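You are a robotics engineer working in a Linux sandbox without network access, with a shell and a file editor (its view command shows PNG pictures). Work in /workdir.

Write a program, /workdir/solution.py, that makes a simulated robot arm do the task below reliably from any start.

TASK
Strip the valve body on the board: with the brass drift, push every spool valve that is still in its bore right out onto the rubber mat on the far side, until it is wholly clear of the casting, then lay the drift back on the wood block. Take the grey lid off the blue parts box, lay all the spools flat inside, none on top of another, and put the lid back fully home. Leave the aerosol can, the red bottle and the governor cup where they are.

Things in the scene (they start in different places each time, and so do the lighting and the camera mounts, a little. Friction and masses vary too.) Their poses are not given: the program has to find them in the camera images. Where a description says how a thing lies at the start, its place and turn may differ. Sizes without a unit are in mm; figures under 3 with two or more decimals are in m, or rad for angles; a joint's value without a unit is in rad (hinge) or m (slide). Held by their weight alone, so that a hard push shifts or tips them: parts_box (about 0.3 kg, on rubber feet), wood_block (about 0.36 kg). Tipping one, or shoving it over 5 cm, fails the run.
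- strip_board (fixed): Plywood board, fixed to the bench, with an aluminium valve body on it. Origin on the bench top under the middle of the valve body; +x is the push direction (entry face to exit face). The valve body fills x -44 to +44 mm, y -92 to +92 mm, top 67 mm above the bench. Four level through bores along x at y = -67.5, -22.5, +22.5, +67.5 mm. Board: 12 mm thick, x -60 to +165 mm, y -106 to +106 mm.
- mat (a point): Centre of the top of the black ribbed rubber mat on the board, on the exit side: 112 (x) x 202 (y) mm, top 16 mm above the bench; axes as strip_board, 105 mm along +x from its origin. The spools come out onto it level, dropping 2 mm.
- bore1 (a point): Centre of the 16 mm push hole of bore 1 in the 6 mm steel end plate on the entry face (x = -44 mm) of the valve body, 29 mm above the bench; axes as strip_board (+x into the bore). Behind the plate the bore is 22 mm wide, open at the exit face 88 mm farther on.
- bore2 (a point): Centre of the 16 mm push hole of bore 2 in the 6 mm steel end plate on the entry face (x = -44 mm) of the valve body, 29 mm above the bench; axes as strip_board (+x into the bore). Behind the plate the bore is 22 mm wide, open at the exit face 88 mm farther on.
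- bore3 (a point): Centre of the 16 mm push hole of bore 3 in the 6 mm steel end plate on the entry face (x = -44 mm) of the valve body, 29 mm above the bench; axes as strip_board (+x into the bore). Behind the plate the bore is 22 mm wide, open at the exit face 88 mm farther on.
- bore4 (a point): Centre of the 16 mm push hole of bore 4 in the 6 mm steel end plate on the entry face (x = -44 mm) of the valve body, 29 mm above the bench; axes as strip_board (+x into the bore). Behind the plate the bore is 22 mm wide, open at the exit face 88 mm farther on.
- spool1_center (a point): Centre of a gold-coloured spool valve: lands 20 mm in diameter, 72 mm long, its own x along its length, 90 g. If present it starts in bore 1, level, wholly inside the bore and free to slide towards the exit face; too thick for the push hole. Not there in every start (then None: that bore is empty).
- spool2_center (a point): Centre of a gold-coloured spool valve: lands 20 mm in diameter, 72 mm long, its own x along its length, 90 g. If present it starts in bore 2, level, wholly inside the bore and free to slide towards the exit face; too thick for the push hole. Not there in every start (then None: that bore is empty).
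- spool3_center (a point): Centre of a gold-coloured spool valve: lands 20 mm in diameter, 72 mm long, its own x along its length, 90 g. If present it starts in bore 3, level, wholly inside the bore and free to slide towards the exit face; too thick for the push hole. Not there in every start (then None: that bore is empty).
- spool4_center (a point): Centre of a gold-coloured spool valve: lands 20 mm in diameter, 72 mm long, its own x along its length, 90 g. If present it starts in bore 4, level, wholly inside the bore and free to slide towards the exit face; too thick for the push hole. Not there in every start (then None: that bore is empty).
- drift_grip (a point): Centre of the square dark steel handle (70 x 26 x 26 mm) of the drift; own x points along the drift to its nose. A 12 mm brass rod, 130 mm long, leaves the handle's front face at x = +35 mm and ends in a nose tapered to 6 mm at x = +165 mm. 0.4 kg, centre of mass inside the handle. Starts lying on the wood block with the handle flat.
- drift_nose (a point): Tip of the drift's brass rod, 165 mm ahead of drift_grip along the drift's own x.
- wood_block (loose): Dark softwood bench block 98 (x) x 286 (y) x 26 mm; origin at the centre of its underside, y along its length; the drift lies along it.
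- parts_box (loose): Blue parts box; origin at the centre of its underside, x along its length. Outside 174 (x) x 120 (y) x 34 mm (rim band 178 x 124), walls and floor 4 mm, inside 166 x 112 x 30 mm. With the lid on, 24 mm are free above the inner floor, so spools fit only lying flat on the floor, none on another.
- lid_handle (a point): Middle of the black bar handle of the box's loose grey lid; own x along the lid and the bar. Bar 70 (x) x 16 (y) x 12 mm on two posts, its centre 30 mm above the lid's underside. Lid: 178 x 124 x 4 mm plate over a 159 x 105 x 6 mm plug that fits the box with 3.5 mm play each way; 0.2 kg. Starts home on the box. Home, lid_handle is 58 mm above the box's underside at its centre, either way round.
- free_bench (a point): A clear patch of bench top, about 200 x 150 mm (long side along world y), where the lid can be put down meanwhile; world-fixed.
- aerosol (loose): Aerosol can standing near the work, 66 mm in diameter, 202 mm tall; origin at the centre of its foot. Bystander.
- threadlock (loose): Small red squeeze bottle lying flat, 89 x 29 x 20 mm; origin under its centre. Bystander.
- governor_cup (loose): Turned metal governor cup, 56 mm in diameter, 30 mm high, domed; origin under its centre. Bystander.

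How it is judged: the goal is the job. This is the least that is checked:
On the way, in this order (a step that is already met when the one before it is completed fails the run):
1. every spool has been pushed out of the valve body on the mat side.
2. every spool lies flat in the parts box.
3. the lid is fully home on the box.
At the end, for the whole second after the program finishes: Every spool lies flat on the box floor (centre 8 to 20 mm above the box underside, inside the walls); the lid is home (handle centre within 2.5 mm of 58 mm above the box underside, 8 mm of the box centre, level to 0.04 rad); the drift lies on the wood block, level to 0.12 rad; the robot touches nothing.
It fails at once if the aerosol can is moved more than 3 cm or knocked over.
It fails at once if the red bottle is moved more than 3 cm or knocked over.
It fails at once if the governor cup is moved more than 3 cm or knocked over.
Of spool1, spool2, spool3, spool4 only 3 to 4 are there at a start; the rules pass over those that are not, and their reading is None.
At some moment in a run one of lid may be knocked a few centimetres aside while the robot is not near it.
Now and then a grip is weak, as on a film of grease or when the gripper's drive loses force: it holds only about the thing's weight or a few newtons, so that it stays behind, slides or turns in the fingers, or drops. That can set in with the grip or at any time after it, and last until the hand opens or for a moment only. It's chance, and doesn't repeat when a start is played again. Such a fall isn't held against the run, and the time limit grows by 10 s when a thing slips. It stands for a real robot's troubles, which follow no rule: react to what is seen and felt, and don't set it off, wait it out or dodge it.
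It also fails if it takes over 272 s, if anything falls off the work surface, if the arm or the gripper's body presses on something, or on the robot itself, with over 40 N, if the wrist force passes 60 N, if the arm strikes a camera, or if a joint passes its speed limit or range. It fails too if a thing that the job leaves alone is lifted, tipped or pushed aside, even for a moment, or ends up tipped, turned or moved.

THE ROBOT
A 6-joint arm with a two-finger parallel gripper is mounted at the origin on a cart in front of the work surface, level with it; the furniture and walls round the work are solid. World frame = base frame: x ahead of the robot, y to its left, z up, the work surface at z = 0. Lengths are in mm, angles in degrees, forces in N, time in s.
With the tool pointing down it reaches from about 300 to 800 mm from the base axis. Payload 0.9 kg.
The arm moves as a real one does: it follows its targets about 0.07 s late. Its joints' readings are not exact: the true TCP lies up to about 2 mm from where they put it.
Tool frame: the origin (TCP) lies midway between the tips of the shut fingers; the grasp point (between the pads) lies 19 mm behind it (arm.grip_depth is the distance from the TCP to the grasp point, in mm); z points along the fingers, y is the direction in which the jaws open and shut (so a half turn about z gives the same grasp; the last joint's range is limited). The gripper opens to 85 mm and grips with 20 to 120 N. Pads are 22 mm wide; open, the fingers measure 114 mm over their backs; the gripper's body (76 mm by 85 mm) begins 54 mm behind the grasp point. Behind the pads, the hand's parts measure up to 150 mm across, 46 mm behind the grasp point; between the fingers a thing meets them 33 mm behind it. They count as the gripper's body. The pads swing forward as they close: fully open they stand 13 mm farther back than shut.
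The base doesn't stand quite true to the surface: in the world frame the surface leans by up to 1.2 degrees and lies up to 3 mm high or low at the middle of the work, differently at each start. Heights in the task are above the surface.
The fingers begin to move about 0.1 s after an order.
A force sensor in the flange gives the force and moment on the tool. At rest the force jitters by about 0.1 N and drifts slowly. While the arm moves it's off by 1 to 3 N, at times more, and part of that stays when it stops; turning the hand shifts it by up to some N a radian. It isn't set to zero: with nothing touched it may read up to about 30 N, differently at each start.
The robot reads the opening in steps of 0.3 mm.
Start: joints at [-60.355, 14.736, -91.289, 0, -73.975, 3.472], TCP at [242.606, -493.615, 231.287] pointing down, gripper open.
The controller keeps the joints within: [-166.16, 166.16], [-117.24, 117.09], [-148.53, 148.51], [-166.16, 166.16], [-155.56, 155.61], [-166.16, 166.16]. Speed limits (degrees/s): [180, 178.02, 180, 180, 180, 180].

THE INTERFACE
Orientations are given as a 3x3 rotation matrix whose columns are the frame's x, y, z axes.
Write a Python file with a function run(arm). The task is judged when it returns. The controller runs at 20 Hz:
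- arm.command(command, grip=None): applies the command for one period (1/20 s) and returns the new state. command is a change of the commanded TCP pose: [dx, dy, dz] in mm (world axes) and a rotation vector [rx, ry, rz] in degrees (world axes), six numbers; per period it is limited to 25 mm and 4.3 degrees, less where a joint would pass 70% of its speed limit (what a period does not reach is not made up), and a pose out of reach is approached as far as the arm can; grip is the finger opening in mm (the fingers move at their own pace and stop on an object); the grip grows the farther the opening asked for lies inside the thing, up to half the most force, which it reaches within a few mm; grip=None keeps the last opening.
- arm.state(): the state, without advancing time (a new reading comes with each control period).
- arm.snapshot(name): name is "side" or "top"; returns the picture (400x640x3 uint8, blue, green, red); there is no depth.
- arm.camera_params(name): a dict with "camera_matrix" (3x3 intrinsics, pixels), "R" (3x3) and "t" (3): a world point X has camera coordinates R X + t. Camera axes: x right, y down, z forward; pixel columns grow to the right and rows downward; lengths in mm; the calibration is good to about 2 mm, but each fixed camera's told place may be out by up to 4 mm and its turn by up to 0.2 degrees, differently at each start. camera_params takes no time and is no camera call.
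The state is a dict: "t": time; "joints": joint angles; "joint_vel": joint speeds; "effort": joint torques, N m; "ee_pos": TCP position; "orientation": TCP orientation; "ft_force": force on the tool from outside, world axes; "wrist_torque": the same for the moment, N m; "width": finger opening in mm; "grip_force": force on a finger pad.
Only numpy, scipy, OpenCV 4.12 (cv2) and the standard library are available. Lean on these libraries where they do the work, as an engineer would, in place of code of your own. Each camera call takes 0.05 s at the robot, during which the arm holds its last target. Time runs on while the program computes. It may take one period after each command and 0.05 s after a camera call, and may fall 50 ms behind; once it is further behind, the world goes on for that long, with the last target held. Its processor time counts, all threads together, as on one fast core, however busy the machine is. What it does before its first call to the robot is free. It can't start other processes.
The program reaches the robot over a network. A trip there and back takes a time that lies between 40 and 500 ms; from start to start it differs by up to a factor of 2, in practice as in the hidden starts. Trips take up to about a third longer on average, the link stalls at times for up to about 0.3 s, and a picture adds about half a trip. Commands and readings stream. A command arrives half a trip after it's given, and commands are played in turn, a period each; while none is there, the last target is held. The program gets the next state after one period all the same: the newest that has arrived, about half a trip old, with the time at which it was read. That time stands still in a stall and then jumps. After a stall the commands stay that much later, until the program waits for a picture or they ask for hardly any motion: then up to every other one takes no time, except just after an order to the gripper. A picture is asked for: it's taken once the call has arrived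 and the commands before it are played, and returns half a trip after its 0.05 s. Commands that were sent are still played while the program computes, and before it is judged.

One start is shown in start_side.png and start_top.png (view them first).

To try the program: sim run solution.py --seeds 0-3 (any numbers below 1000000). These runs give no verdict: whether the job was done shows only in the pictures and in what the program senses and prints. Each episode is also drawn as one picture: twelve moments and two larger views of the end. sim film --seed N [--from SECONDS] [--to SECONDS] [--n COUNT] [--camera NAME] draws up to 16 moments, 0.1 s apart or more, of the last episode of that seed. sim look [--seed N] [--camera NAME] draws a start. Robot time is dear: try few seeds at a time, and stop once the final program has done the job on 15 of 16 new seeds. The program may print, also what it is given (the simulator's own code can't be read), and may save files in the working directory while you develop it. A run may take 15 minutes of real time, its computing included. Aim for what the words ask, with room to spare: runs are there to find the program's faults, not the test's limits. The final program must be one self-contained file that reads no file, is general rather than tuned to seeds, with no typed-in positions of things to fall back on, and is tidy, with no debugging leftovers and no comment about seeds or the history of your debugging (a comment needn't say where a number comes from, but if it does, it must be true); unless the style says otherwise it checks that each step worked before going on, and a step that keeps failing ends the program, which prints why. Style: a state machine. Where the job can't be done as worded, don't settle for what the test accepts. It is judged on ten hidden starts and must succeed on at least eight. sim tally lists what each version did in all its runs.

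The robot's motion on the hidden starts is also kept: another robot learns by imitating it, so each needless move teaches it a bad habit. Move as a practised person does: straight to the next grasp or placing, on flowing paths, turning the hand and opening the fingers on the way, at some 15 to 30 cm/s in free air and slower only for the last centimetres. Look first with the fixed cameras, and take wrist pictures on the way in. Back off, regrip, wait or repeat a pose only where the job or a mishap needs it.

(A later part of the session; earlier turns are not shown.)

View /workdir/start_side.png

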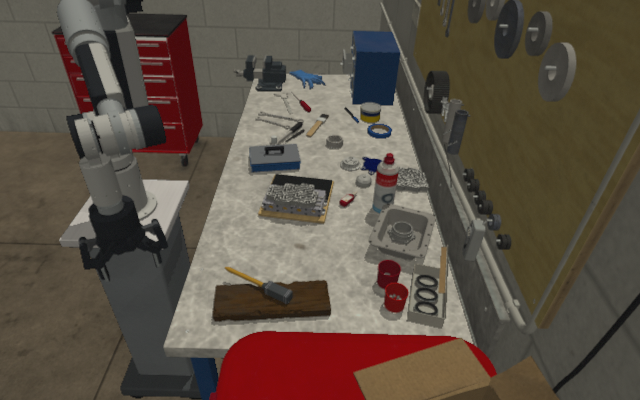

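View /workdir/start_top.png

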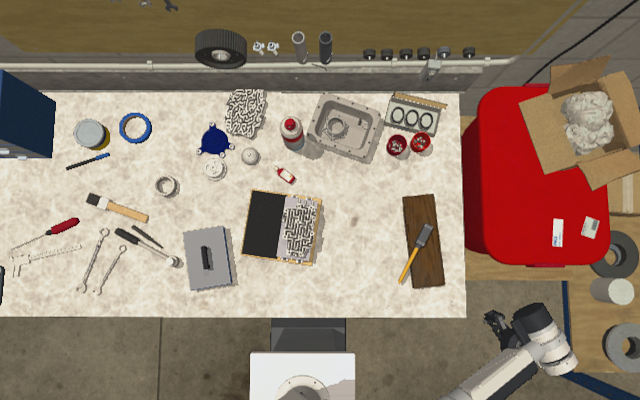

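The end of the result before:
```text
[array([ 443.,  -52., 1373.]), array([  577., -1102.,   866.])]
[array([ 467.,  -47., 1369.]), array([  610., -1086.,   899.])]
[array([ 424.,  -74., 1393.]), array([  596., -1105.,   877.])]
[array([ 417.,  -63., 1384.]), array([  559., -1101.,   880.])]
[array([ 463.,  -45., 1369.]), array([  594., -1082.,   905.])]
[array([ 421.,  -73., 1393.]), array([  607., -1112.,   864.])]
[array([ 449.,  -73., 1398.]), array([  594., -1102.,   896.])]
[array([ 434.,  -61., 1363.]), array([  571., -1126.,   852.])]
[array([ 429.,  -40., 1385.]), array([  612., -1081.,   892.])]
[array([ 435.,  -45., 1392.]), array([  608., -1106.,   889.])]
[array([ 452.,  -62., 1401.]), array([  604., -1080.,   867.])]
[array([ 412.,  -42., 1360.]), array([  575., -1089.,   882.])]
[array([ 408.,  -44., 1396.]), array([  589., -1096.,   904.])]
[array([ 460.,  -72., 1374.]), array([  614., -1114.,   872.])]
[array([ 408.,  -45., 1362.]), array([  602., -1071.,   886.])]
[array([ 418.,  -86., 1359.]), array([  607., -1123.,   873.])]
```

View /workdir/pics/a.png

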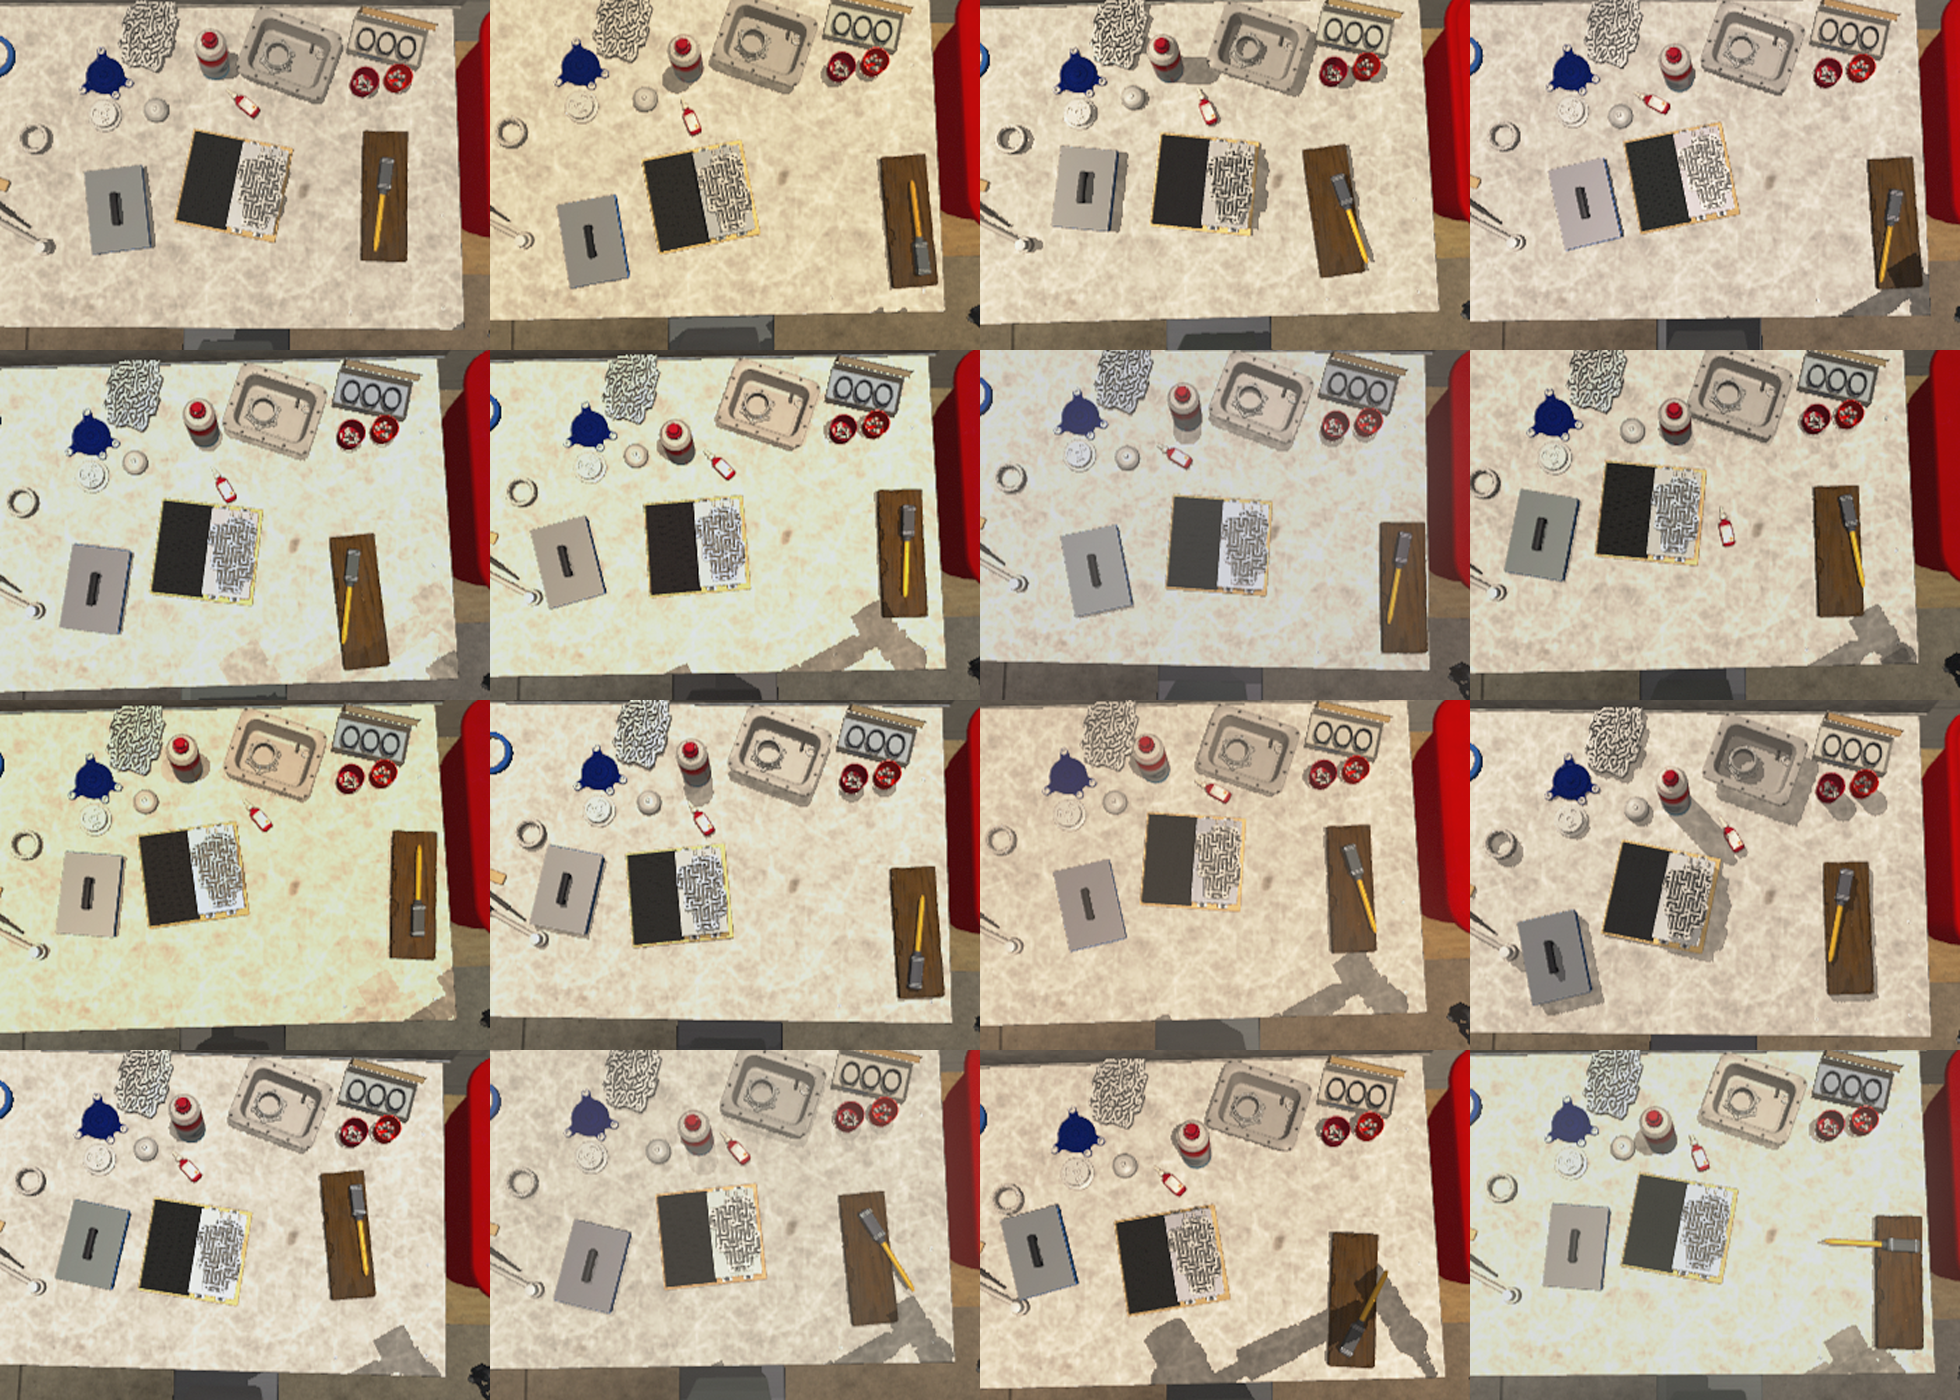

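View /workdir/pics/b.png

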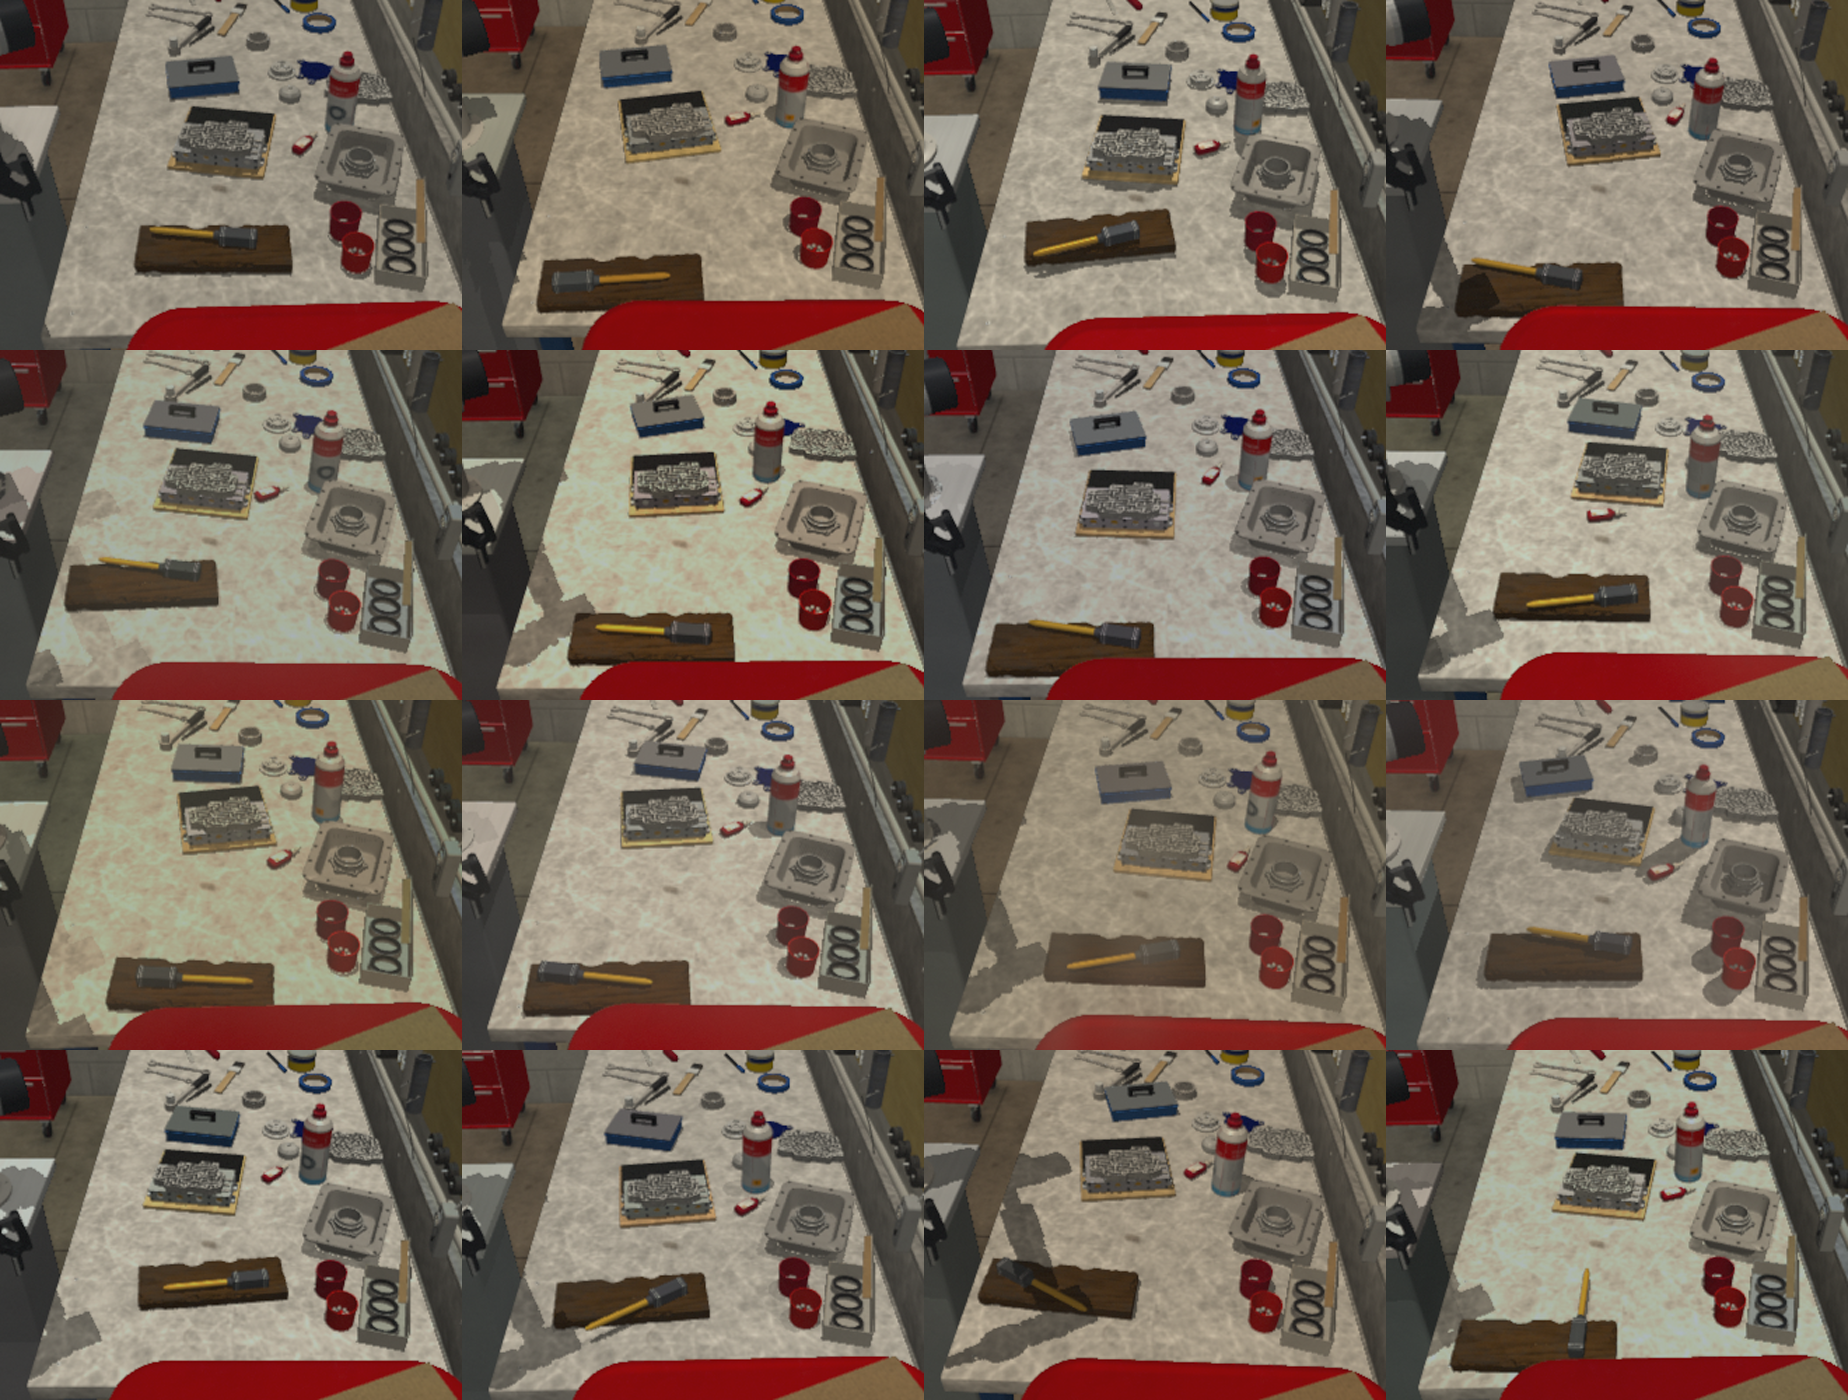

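```bash
cd /workdir; grep ran dev/probe.log | tr '\n' ' '; python3 - <<'E'
import pickle,cv2,numpy as np
print(cv2.imread('pics/look_1.png').shape)
D=[pickle.load(open(f'data/seed{i}.pkl','rb')) for i in range(16)]
def proj(p,X):
    c=p['camera_matrix']@(p['R']@X+p['t']); return c[:2]/c[2]
def crop(d,n,X,w,h,s):
    u=proj(d[n+'_p'],np.array(X,float)).astype(int)
    return cv2.resize(d[n][u[1]-h:u[1]+h,u[0]-w:u[0]+w],None,fx=s,fy=s,interpolation=cv2.INTER_NEAREST)
cv2.imwrite('pics/a.png',np.vstack([np.hstack([crop(D[i],n,(530,20,20),62,48,7) for n in('top','side')]) for i in (7,2)]))
p=D[0]['top_p'];H=p['camera_matrix']@np.c_[p['R'][:,:2],p['t']]
A=np.array([[0,-1,1000],[-1,0,800],[0,0,1.]])
im=cv2.warpPerspective(D[0]['top'],H@A,(1500,900),flags=cv2.INTER_CUBIC|cv2.WARP_INVERSE_MAP)
for k in range(0,1500,100):
    cv2.line(im,(k,0),(k,900),(0,160,0),1);cv2.putText(im,str(800-k),(k,890),0,.5,(0,0,255))
for k in range(0,900,100):
    cv2.line(im,(0,k),(1500,k),(0,160,0),1);cv2.putText(im,str(1000-k),(0,k),0,.5,(0,0,255))
cv2.imwrite('pics/b.png',im)
E
```

View /workdir/pics/a.png

View /workdir/pics/b.png

```text
seed 0: ran (1.74 s) seed 1: ran (1.58 s) seed 2: ran (1.68 s) seed 3: ran (1.71 s) seed 4: ran (1.61 s) seed 5: ran (1.62 s) seed 6: ran (1.62 s) seed 7: ran (1.64 s) seed 8: ran (1.62 s) seed 9: ran (1.61 s) seed 10: ran (1.67 s) seed 11: ran (1.61 s) seed 12: ran (1.69 s) seed 13: ran (1.74 s) seed 14: ran (1.62 s) seed 15: ran (1.61 s) (400, 640, 3)
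```

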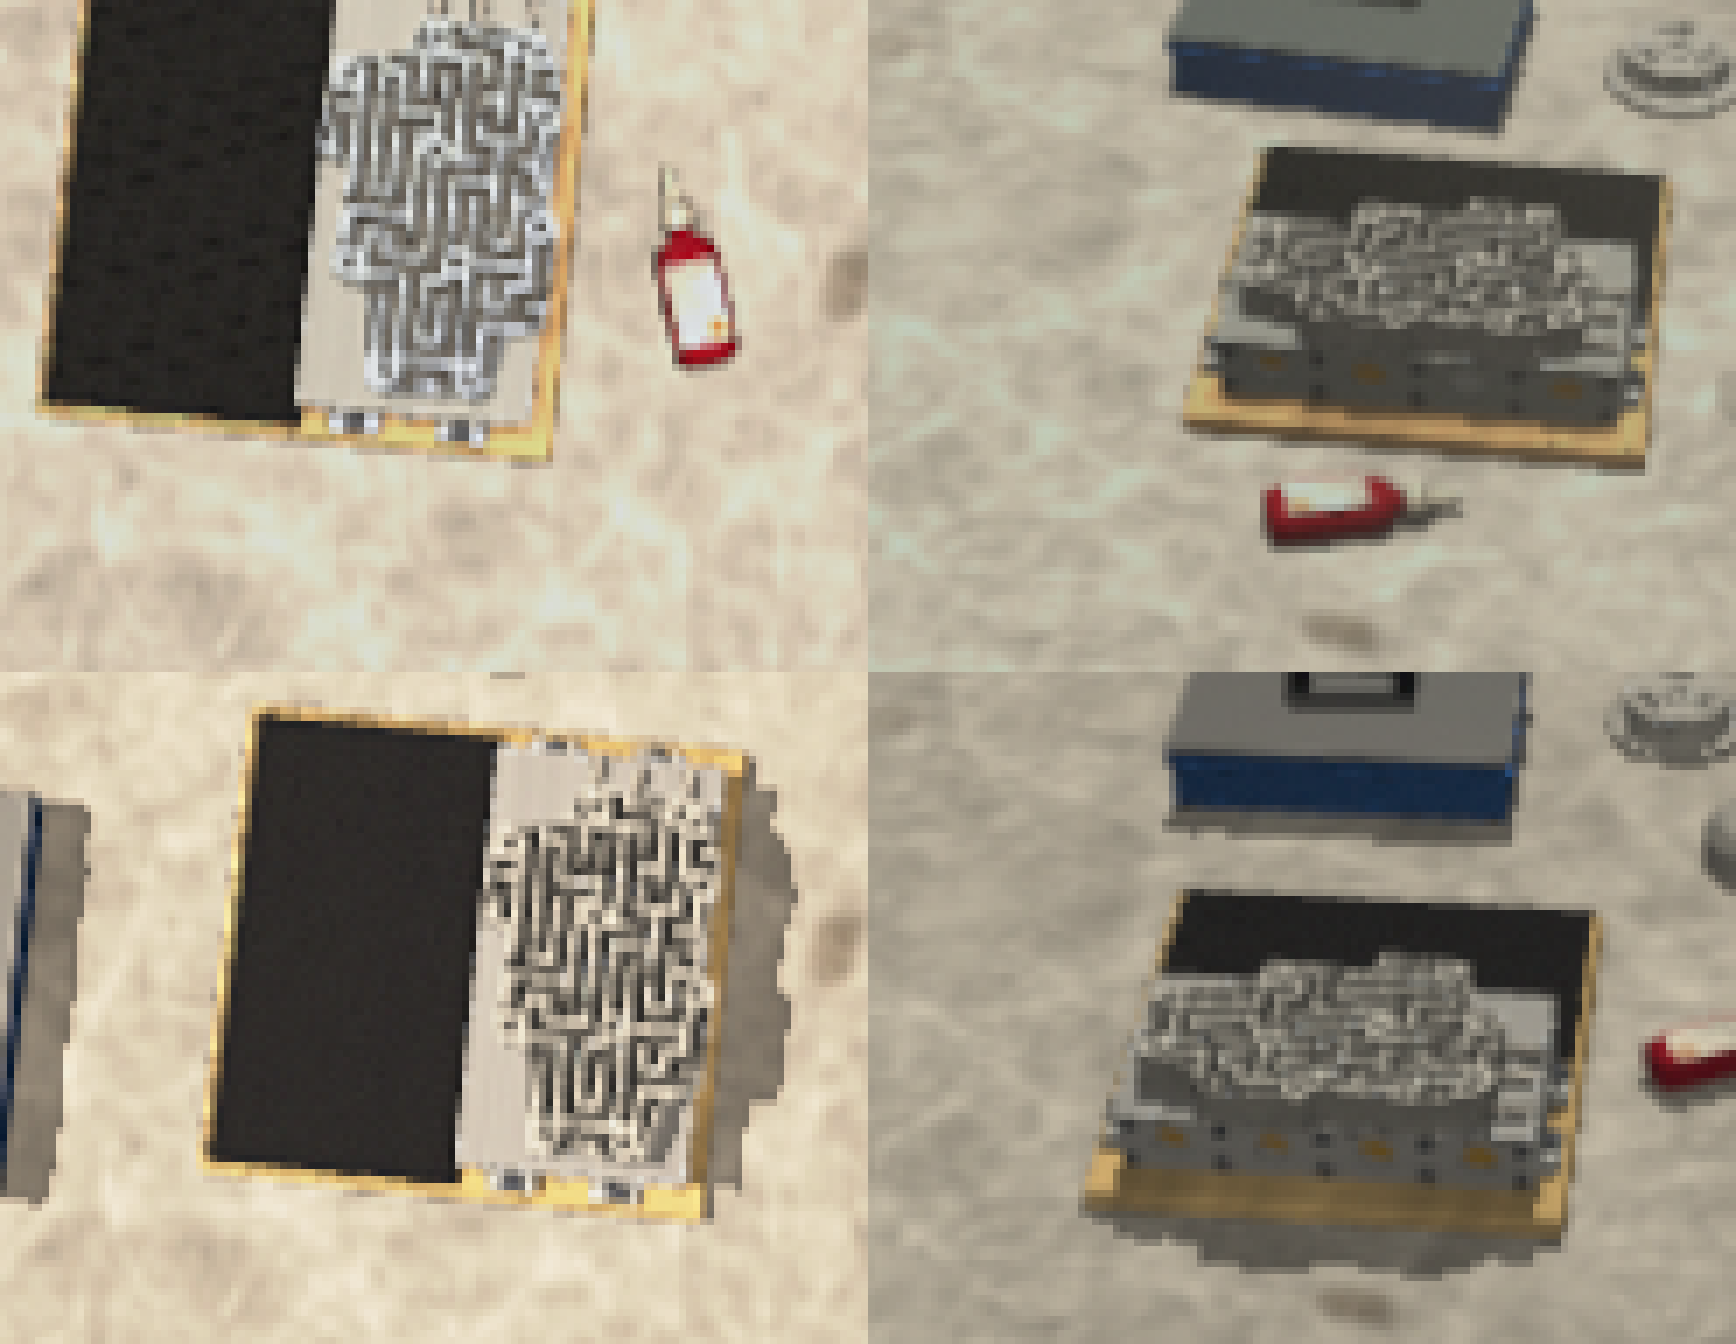

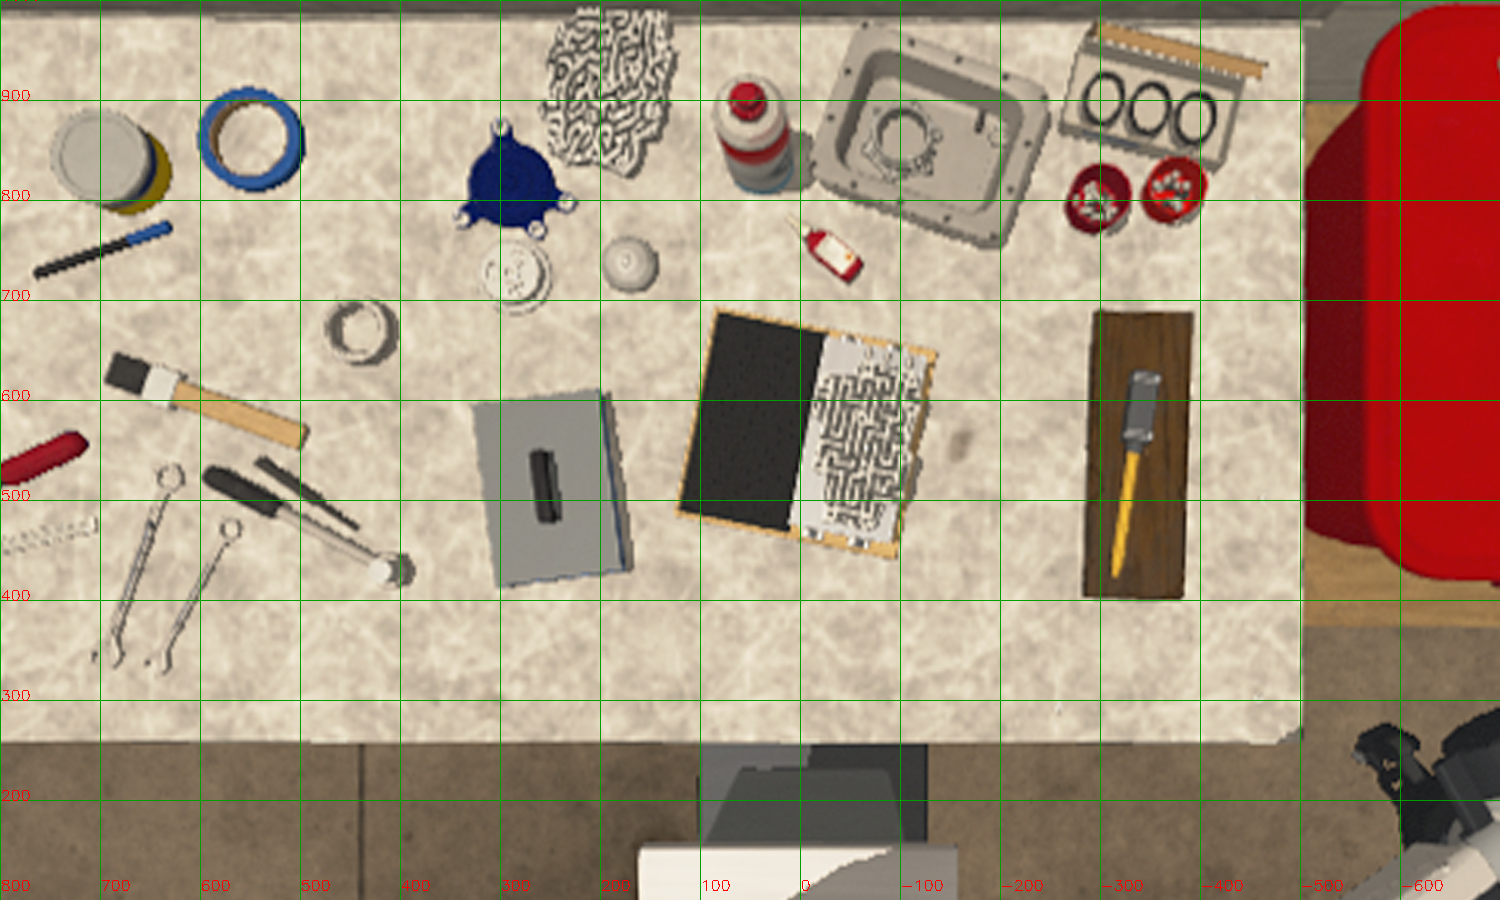

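```bash
cd /workdir; python3 - <<'E'
import pickle,cv2,numpy as np
D=[pickle.load(open(f'data/seed{i}.pkl','rb')) for i in range(16)]
def rect(d,n,x,y,z,w,h,s):
    p=d[n+'_p'];H=p['camera_matrix']@np.c_[p['R'][:,:2],p['t']+p['R'][:,2]*z]
    A=np.array([[1/s,0,x-w],[0,-1/s,y+h],[0,0,1.]])
    return cv2.warpPerspective(d[n],H@A,(2*w*s,2*h*s),flags=cv2.INTER_CUBIC|cv2.WARP_INVERSE_MAP)
cv2.imwrite('pics/a.png',np.vstack([np.hstack([rect(D[0],n,x,y,39,160,100,3) for n in('top','side')]) for x,y in ((540,-335),(510,250))]+[np.hstack([rect(D[15],n,540,-420,39,160,120,3) for n in('top','side')])]))
np.set_printoptions(linewidth=200)
print(D[2]['top'][180:200,243:253,2]); print(D[2]['top'][180:200,243:253,0])
E
```

View /workdir/pics/a.png

```text
[[223 226 226 225 222 219 222 225 228 226]
 [217 218 222 224 222 218 219 223 229 229]
 [211 213 220 224 223 220 220 224 231 232]
 [206 209 217 222 223 220 221 227 231 230]
 [206 206 215 219 222 220 223 230 231 228]
 [214 213 214 217 217 220 224 230 232 229]
 [221 220 219 219 215 219 224 229 234 233]
 [223 223 224 226 220 223 227 228 233 233]
 [228 227 227 224 220 227 229 226 226 227]
 [232 230 223 219 214 222 228 225 220 222]
 [231 225 220 217 209 214 221 225 223 226]
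 [229 223 222 221 213 212 218 227 229 231]
 [227 223 224 227 218 214 221 228 233 233]
 [226 225 227 229 222 221 224 229 230 229]
 [227 229 230 230 227 225 226 225 225 225]
 [228 233 233 231 229 227 226 224 224 227]
 [230 234 234 229 228 227 225 222 223 230]
 [235 237 235 230 230 227 224 219 220 227]
 [206 208 234 235 233 230 226 221 220 221]
 [125 122 191 232 233 232 229 225 221 217]]
[[182 185 185 186 181 178 181 186 189 187]
 [174 176 181 183 181 177 177 184 190 191]
 [169 169 179 183 183 178 179 184 193 195]
 [165 166 174 180 182 178 181 188 195 193]
 [163 163 172 178 181 179 183 192 193 190]
 [171 170 171 174 174 178 184 192 196 190]
 [178 179 177 177 173 177 185 191 199 196]
 [182 183 184 186 179 182 188 188 197 196]
 [189 188 187 184 180 188 191 186 187 188]
 [194 191 182 176 171 181 189 186 179 181]
 [194 185 179 175 165 172 179 185 182 186]
 [190 184 181 180 170 168 177 187 190 194]
 [187 183 185 187 176 171 178 190 196 197]
 [186 185 189 190 181 180 184 191 192 189]
 [187 191 192 192 188 186 185 185 185 185]
 [190 197 198 194 190 188 187 184 185 188]
 [192 200 198 190 189 187 186 181 183 192]
 [197 202 199 192 192 189 185 177 179 187]
 [162 163 196 199 195 192 187 180 178 180]
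 [101  98 152 192 195 194 191 185 181 173]]
```

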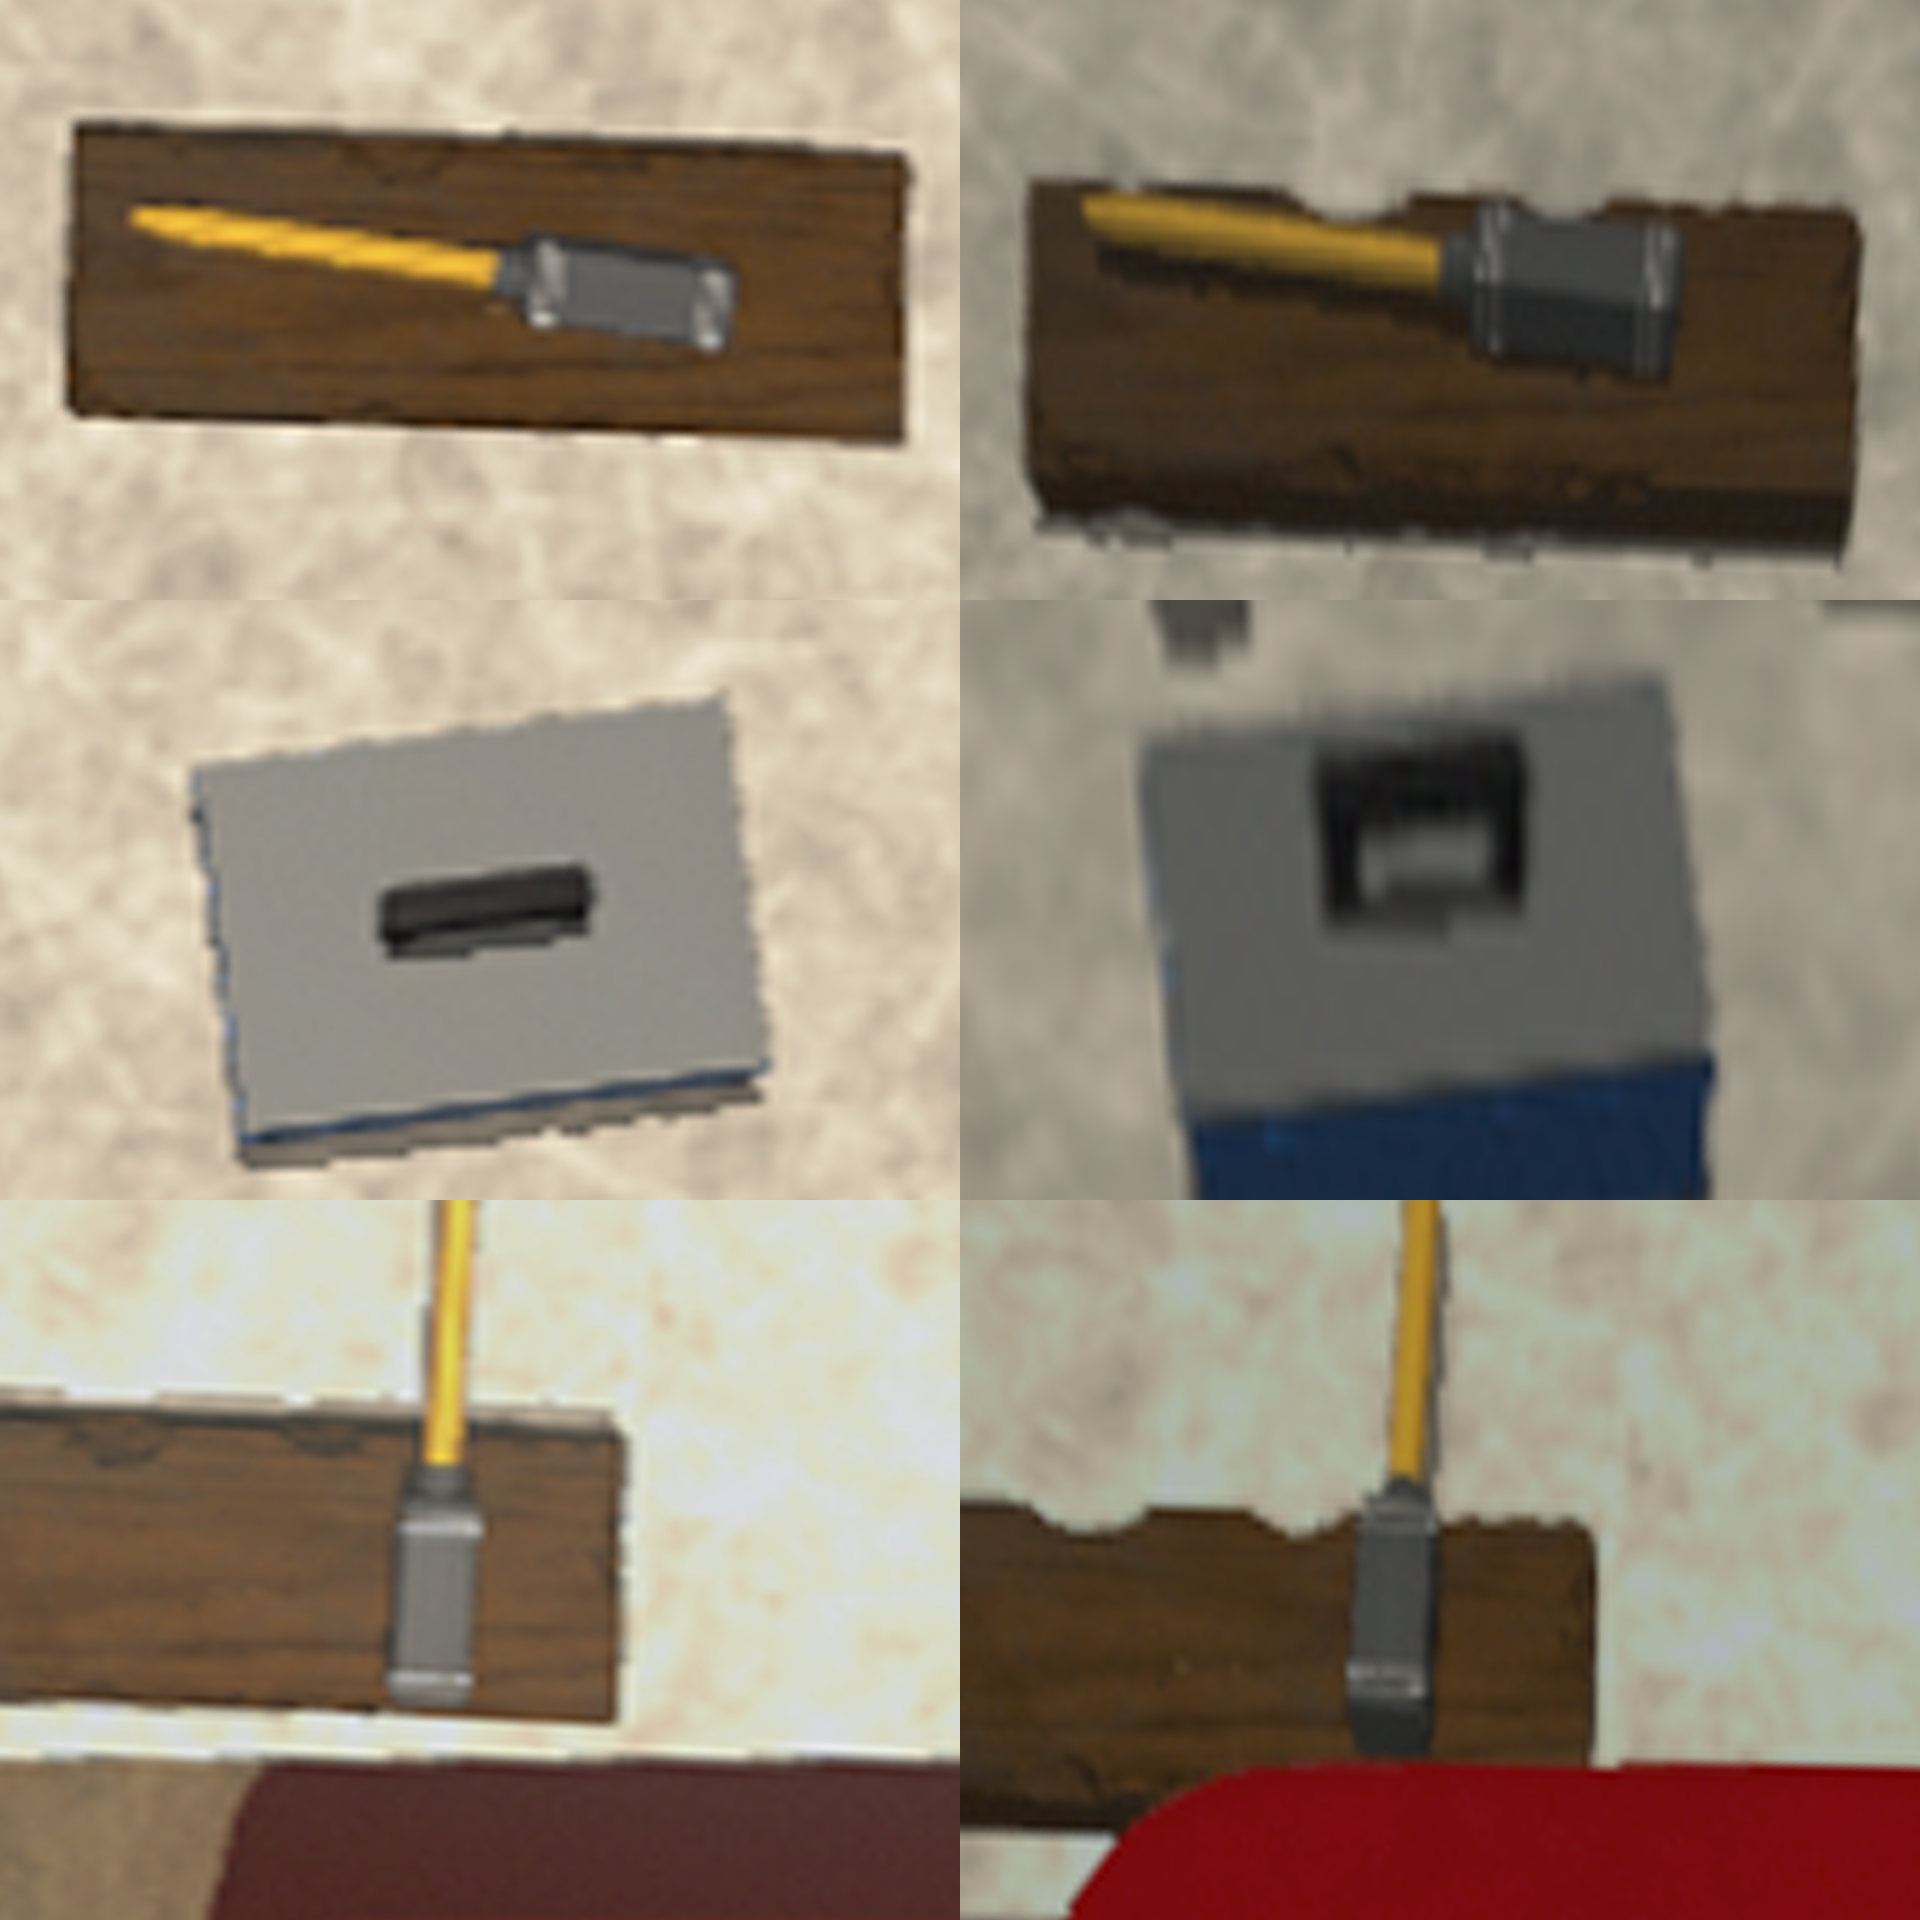

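```bash
cd /workdir; cat > dev/feat.py <<'E'
import pickle,cv2,numpy as np
D=[pickle.load(open(f'data/seed{i}.pkl','rb')) for i in range(16)]
def plan(d,img,z,s=3):
    p=d['top_p'];H=p['camera_matrix']@np.c_[p['R'][:,:2],p['t']+p['R'][:,2]*z]
    A=np.array([[s,0,230],[0,s,-600],[0,0,1.]])
    return cv2.warpPerspective(img,H@A,(210,370),flags=cv2.INTER_LINEAR|cv2.WARP_INVERSE_MAP)
rows=[]
for i in (0,1,3,5,6,8,10,14):
    d=D[i];im=d['top'].astype(np.float32)
    w=np.median(plan(d,im,0).reshape(-1,3),0); b=np.percentile(im[::2,::2].reshape(-1,3),.3,axis=0); print(i,w,b)
    N=plan(d,(im-b)/(w-b),20).astype(np.float32)
    B,G,R=cv2.split(N)
    rows.append(np.vstack([N*200,cv2.merge([(np.minimum(R,G*1.3)-B)*300]*3),cv2.merge([(R-B)/(R+B+.1)*400]*3)]))
cv2.imwrite('pics/a.png',np.hstack(rows).clip(0,255).astype(np.uint8))
E
python3 dev/feat.py
```

View /workdir/pics/a.png

```text
0 [169.6875  192.25049 208.14404] [ 9.  8. 23.]
1 [165.8667  200.50879 219.39062] [ 9.  8. 20.]
3 [179.16797 198.      213.84814] [ 9.  8. 21.]
5 [186.96094 217.6875  220.125  ] [ 9.        8.       15.997009]
6 [182.89844 199.46387 208.15039] [20.      13.      18.99701]
8 [175.4375  214.1123  217.96484] [ 9.  8. 16.]
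10 [170.19434 196.83594 216.53125] [ 9.  9. 25.]
14 [171.98438 197.07031 216.0498 ] [ 9.  8. 20.]
```

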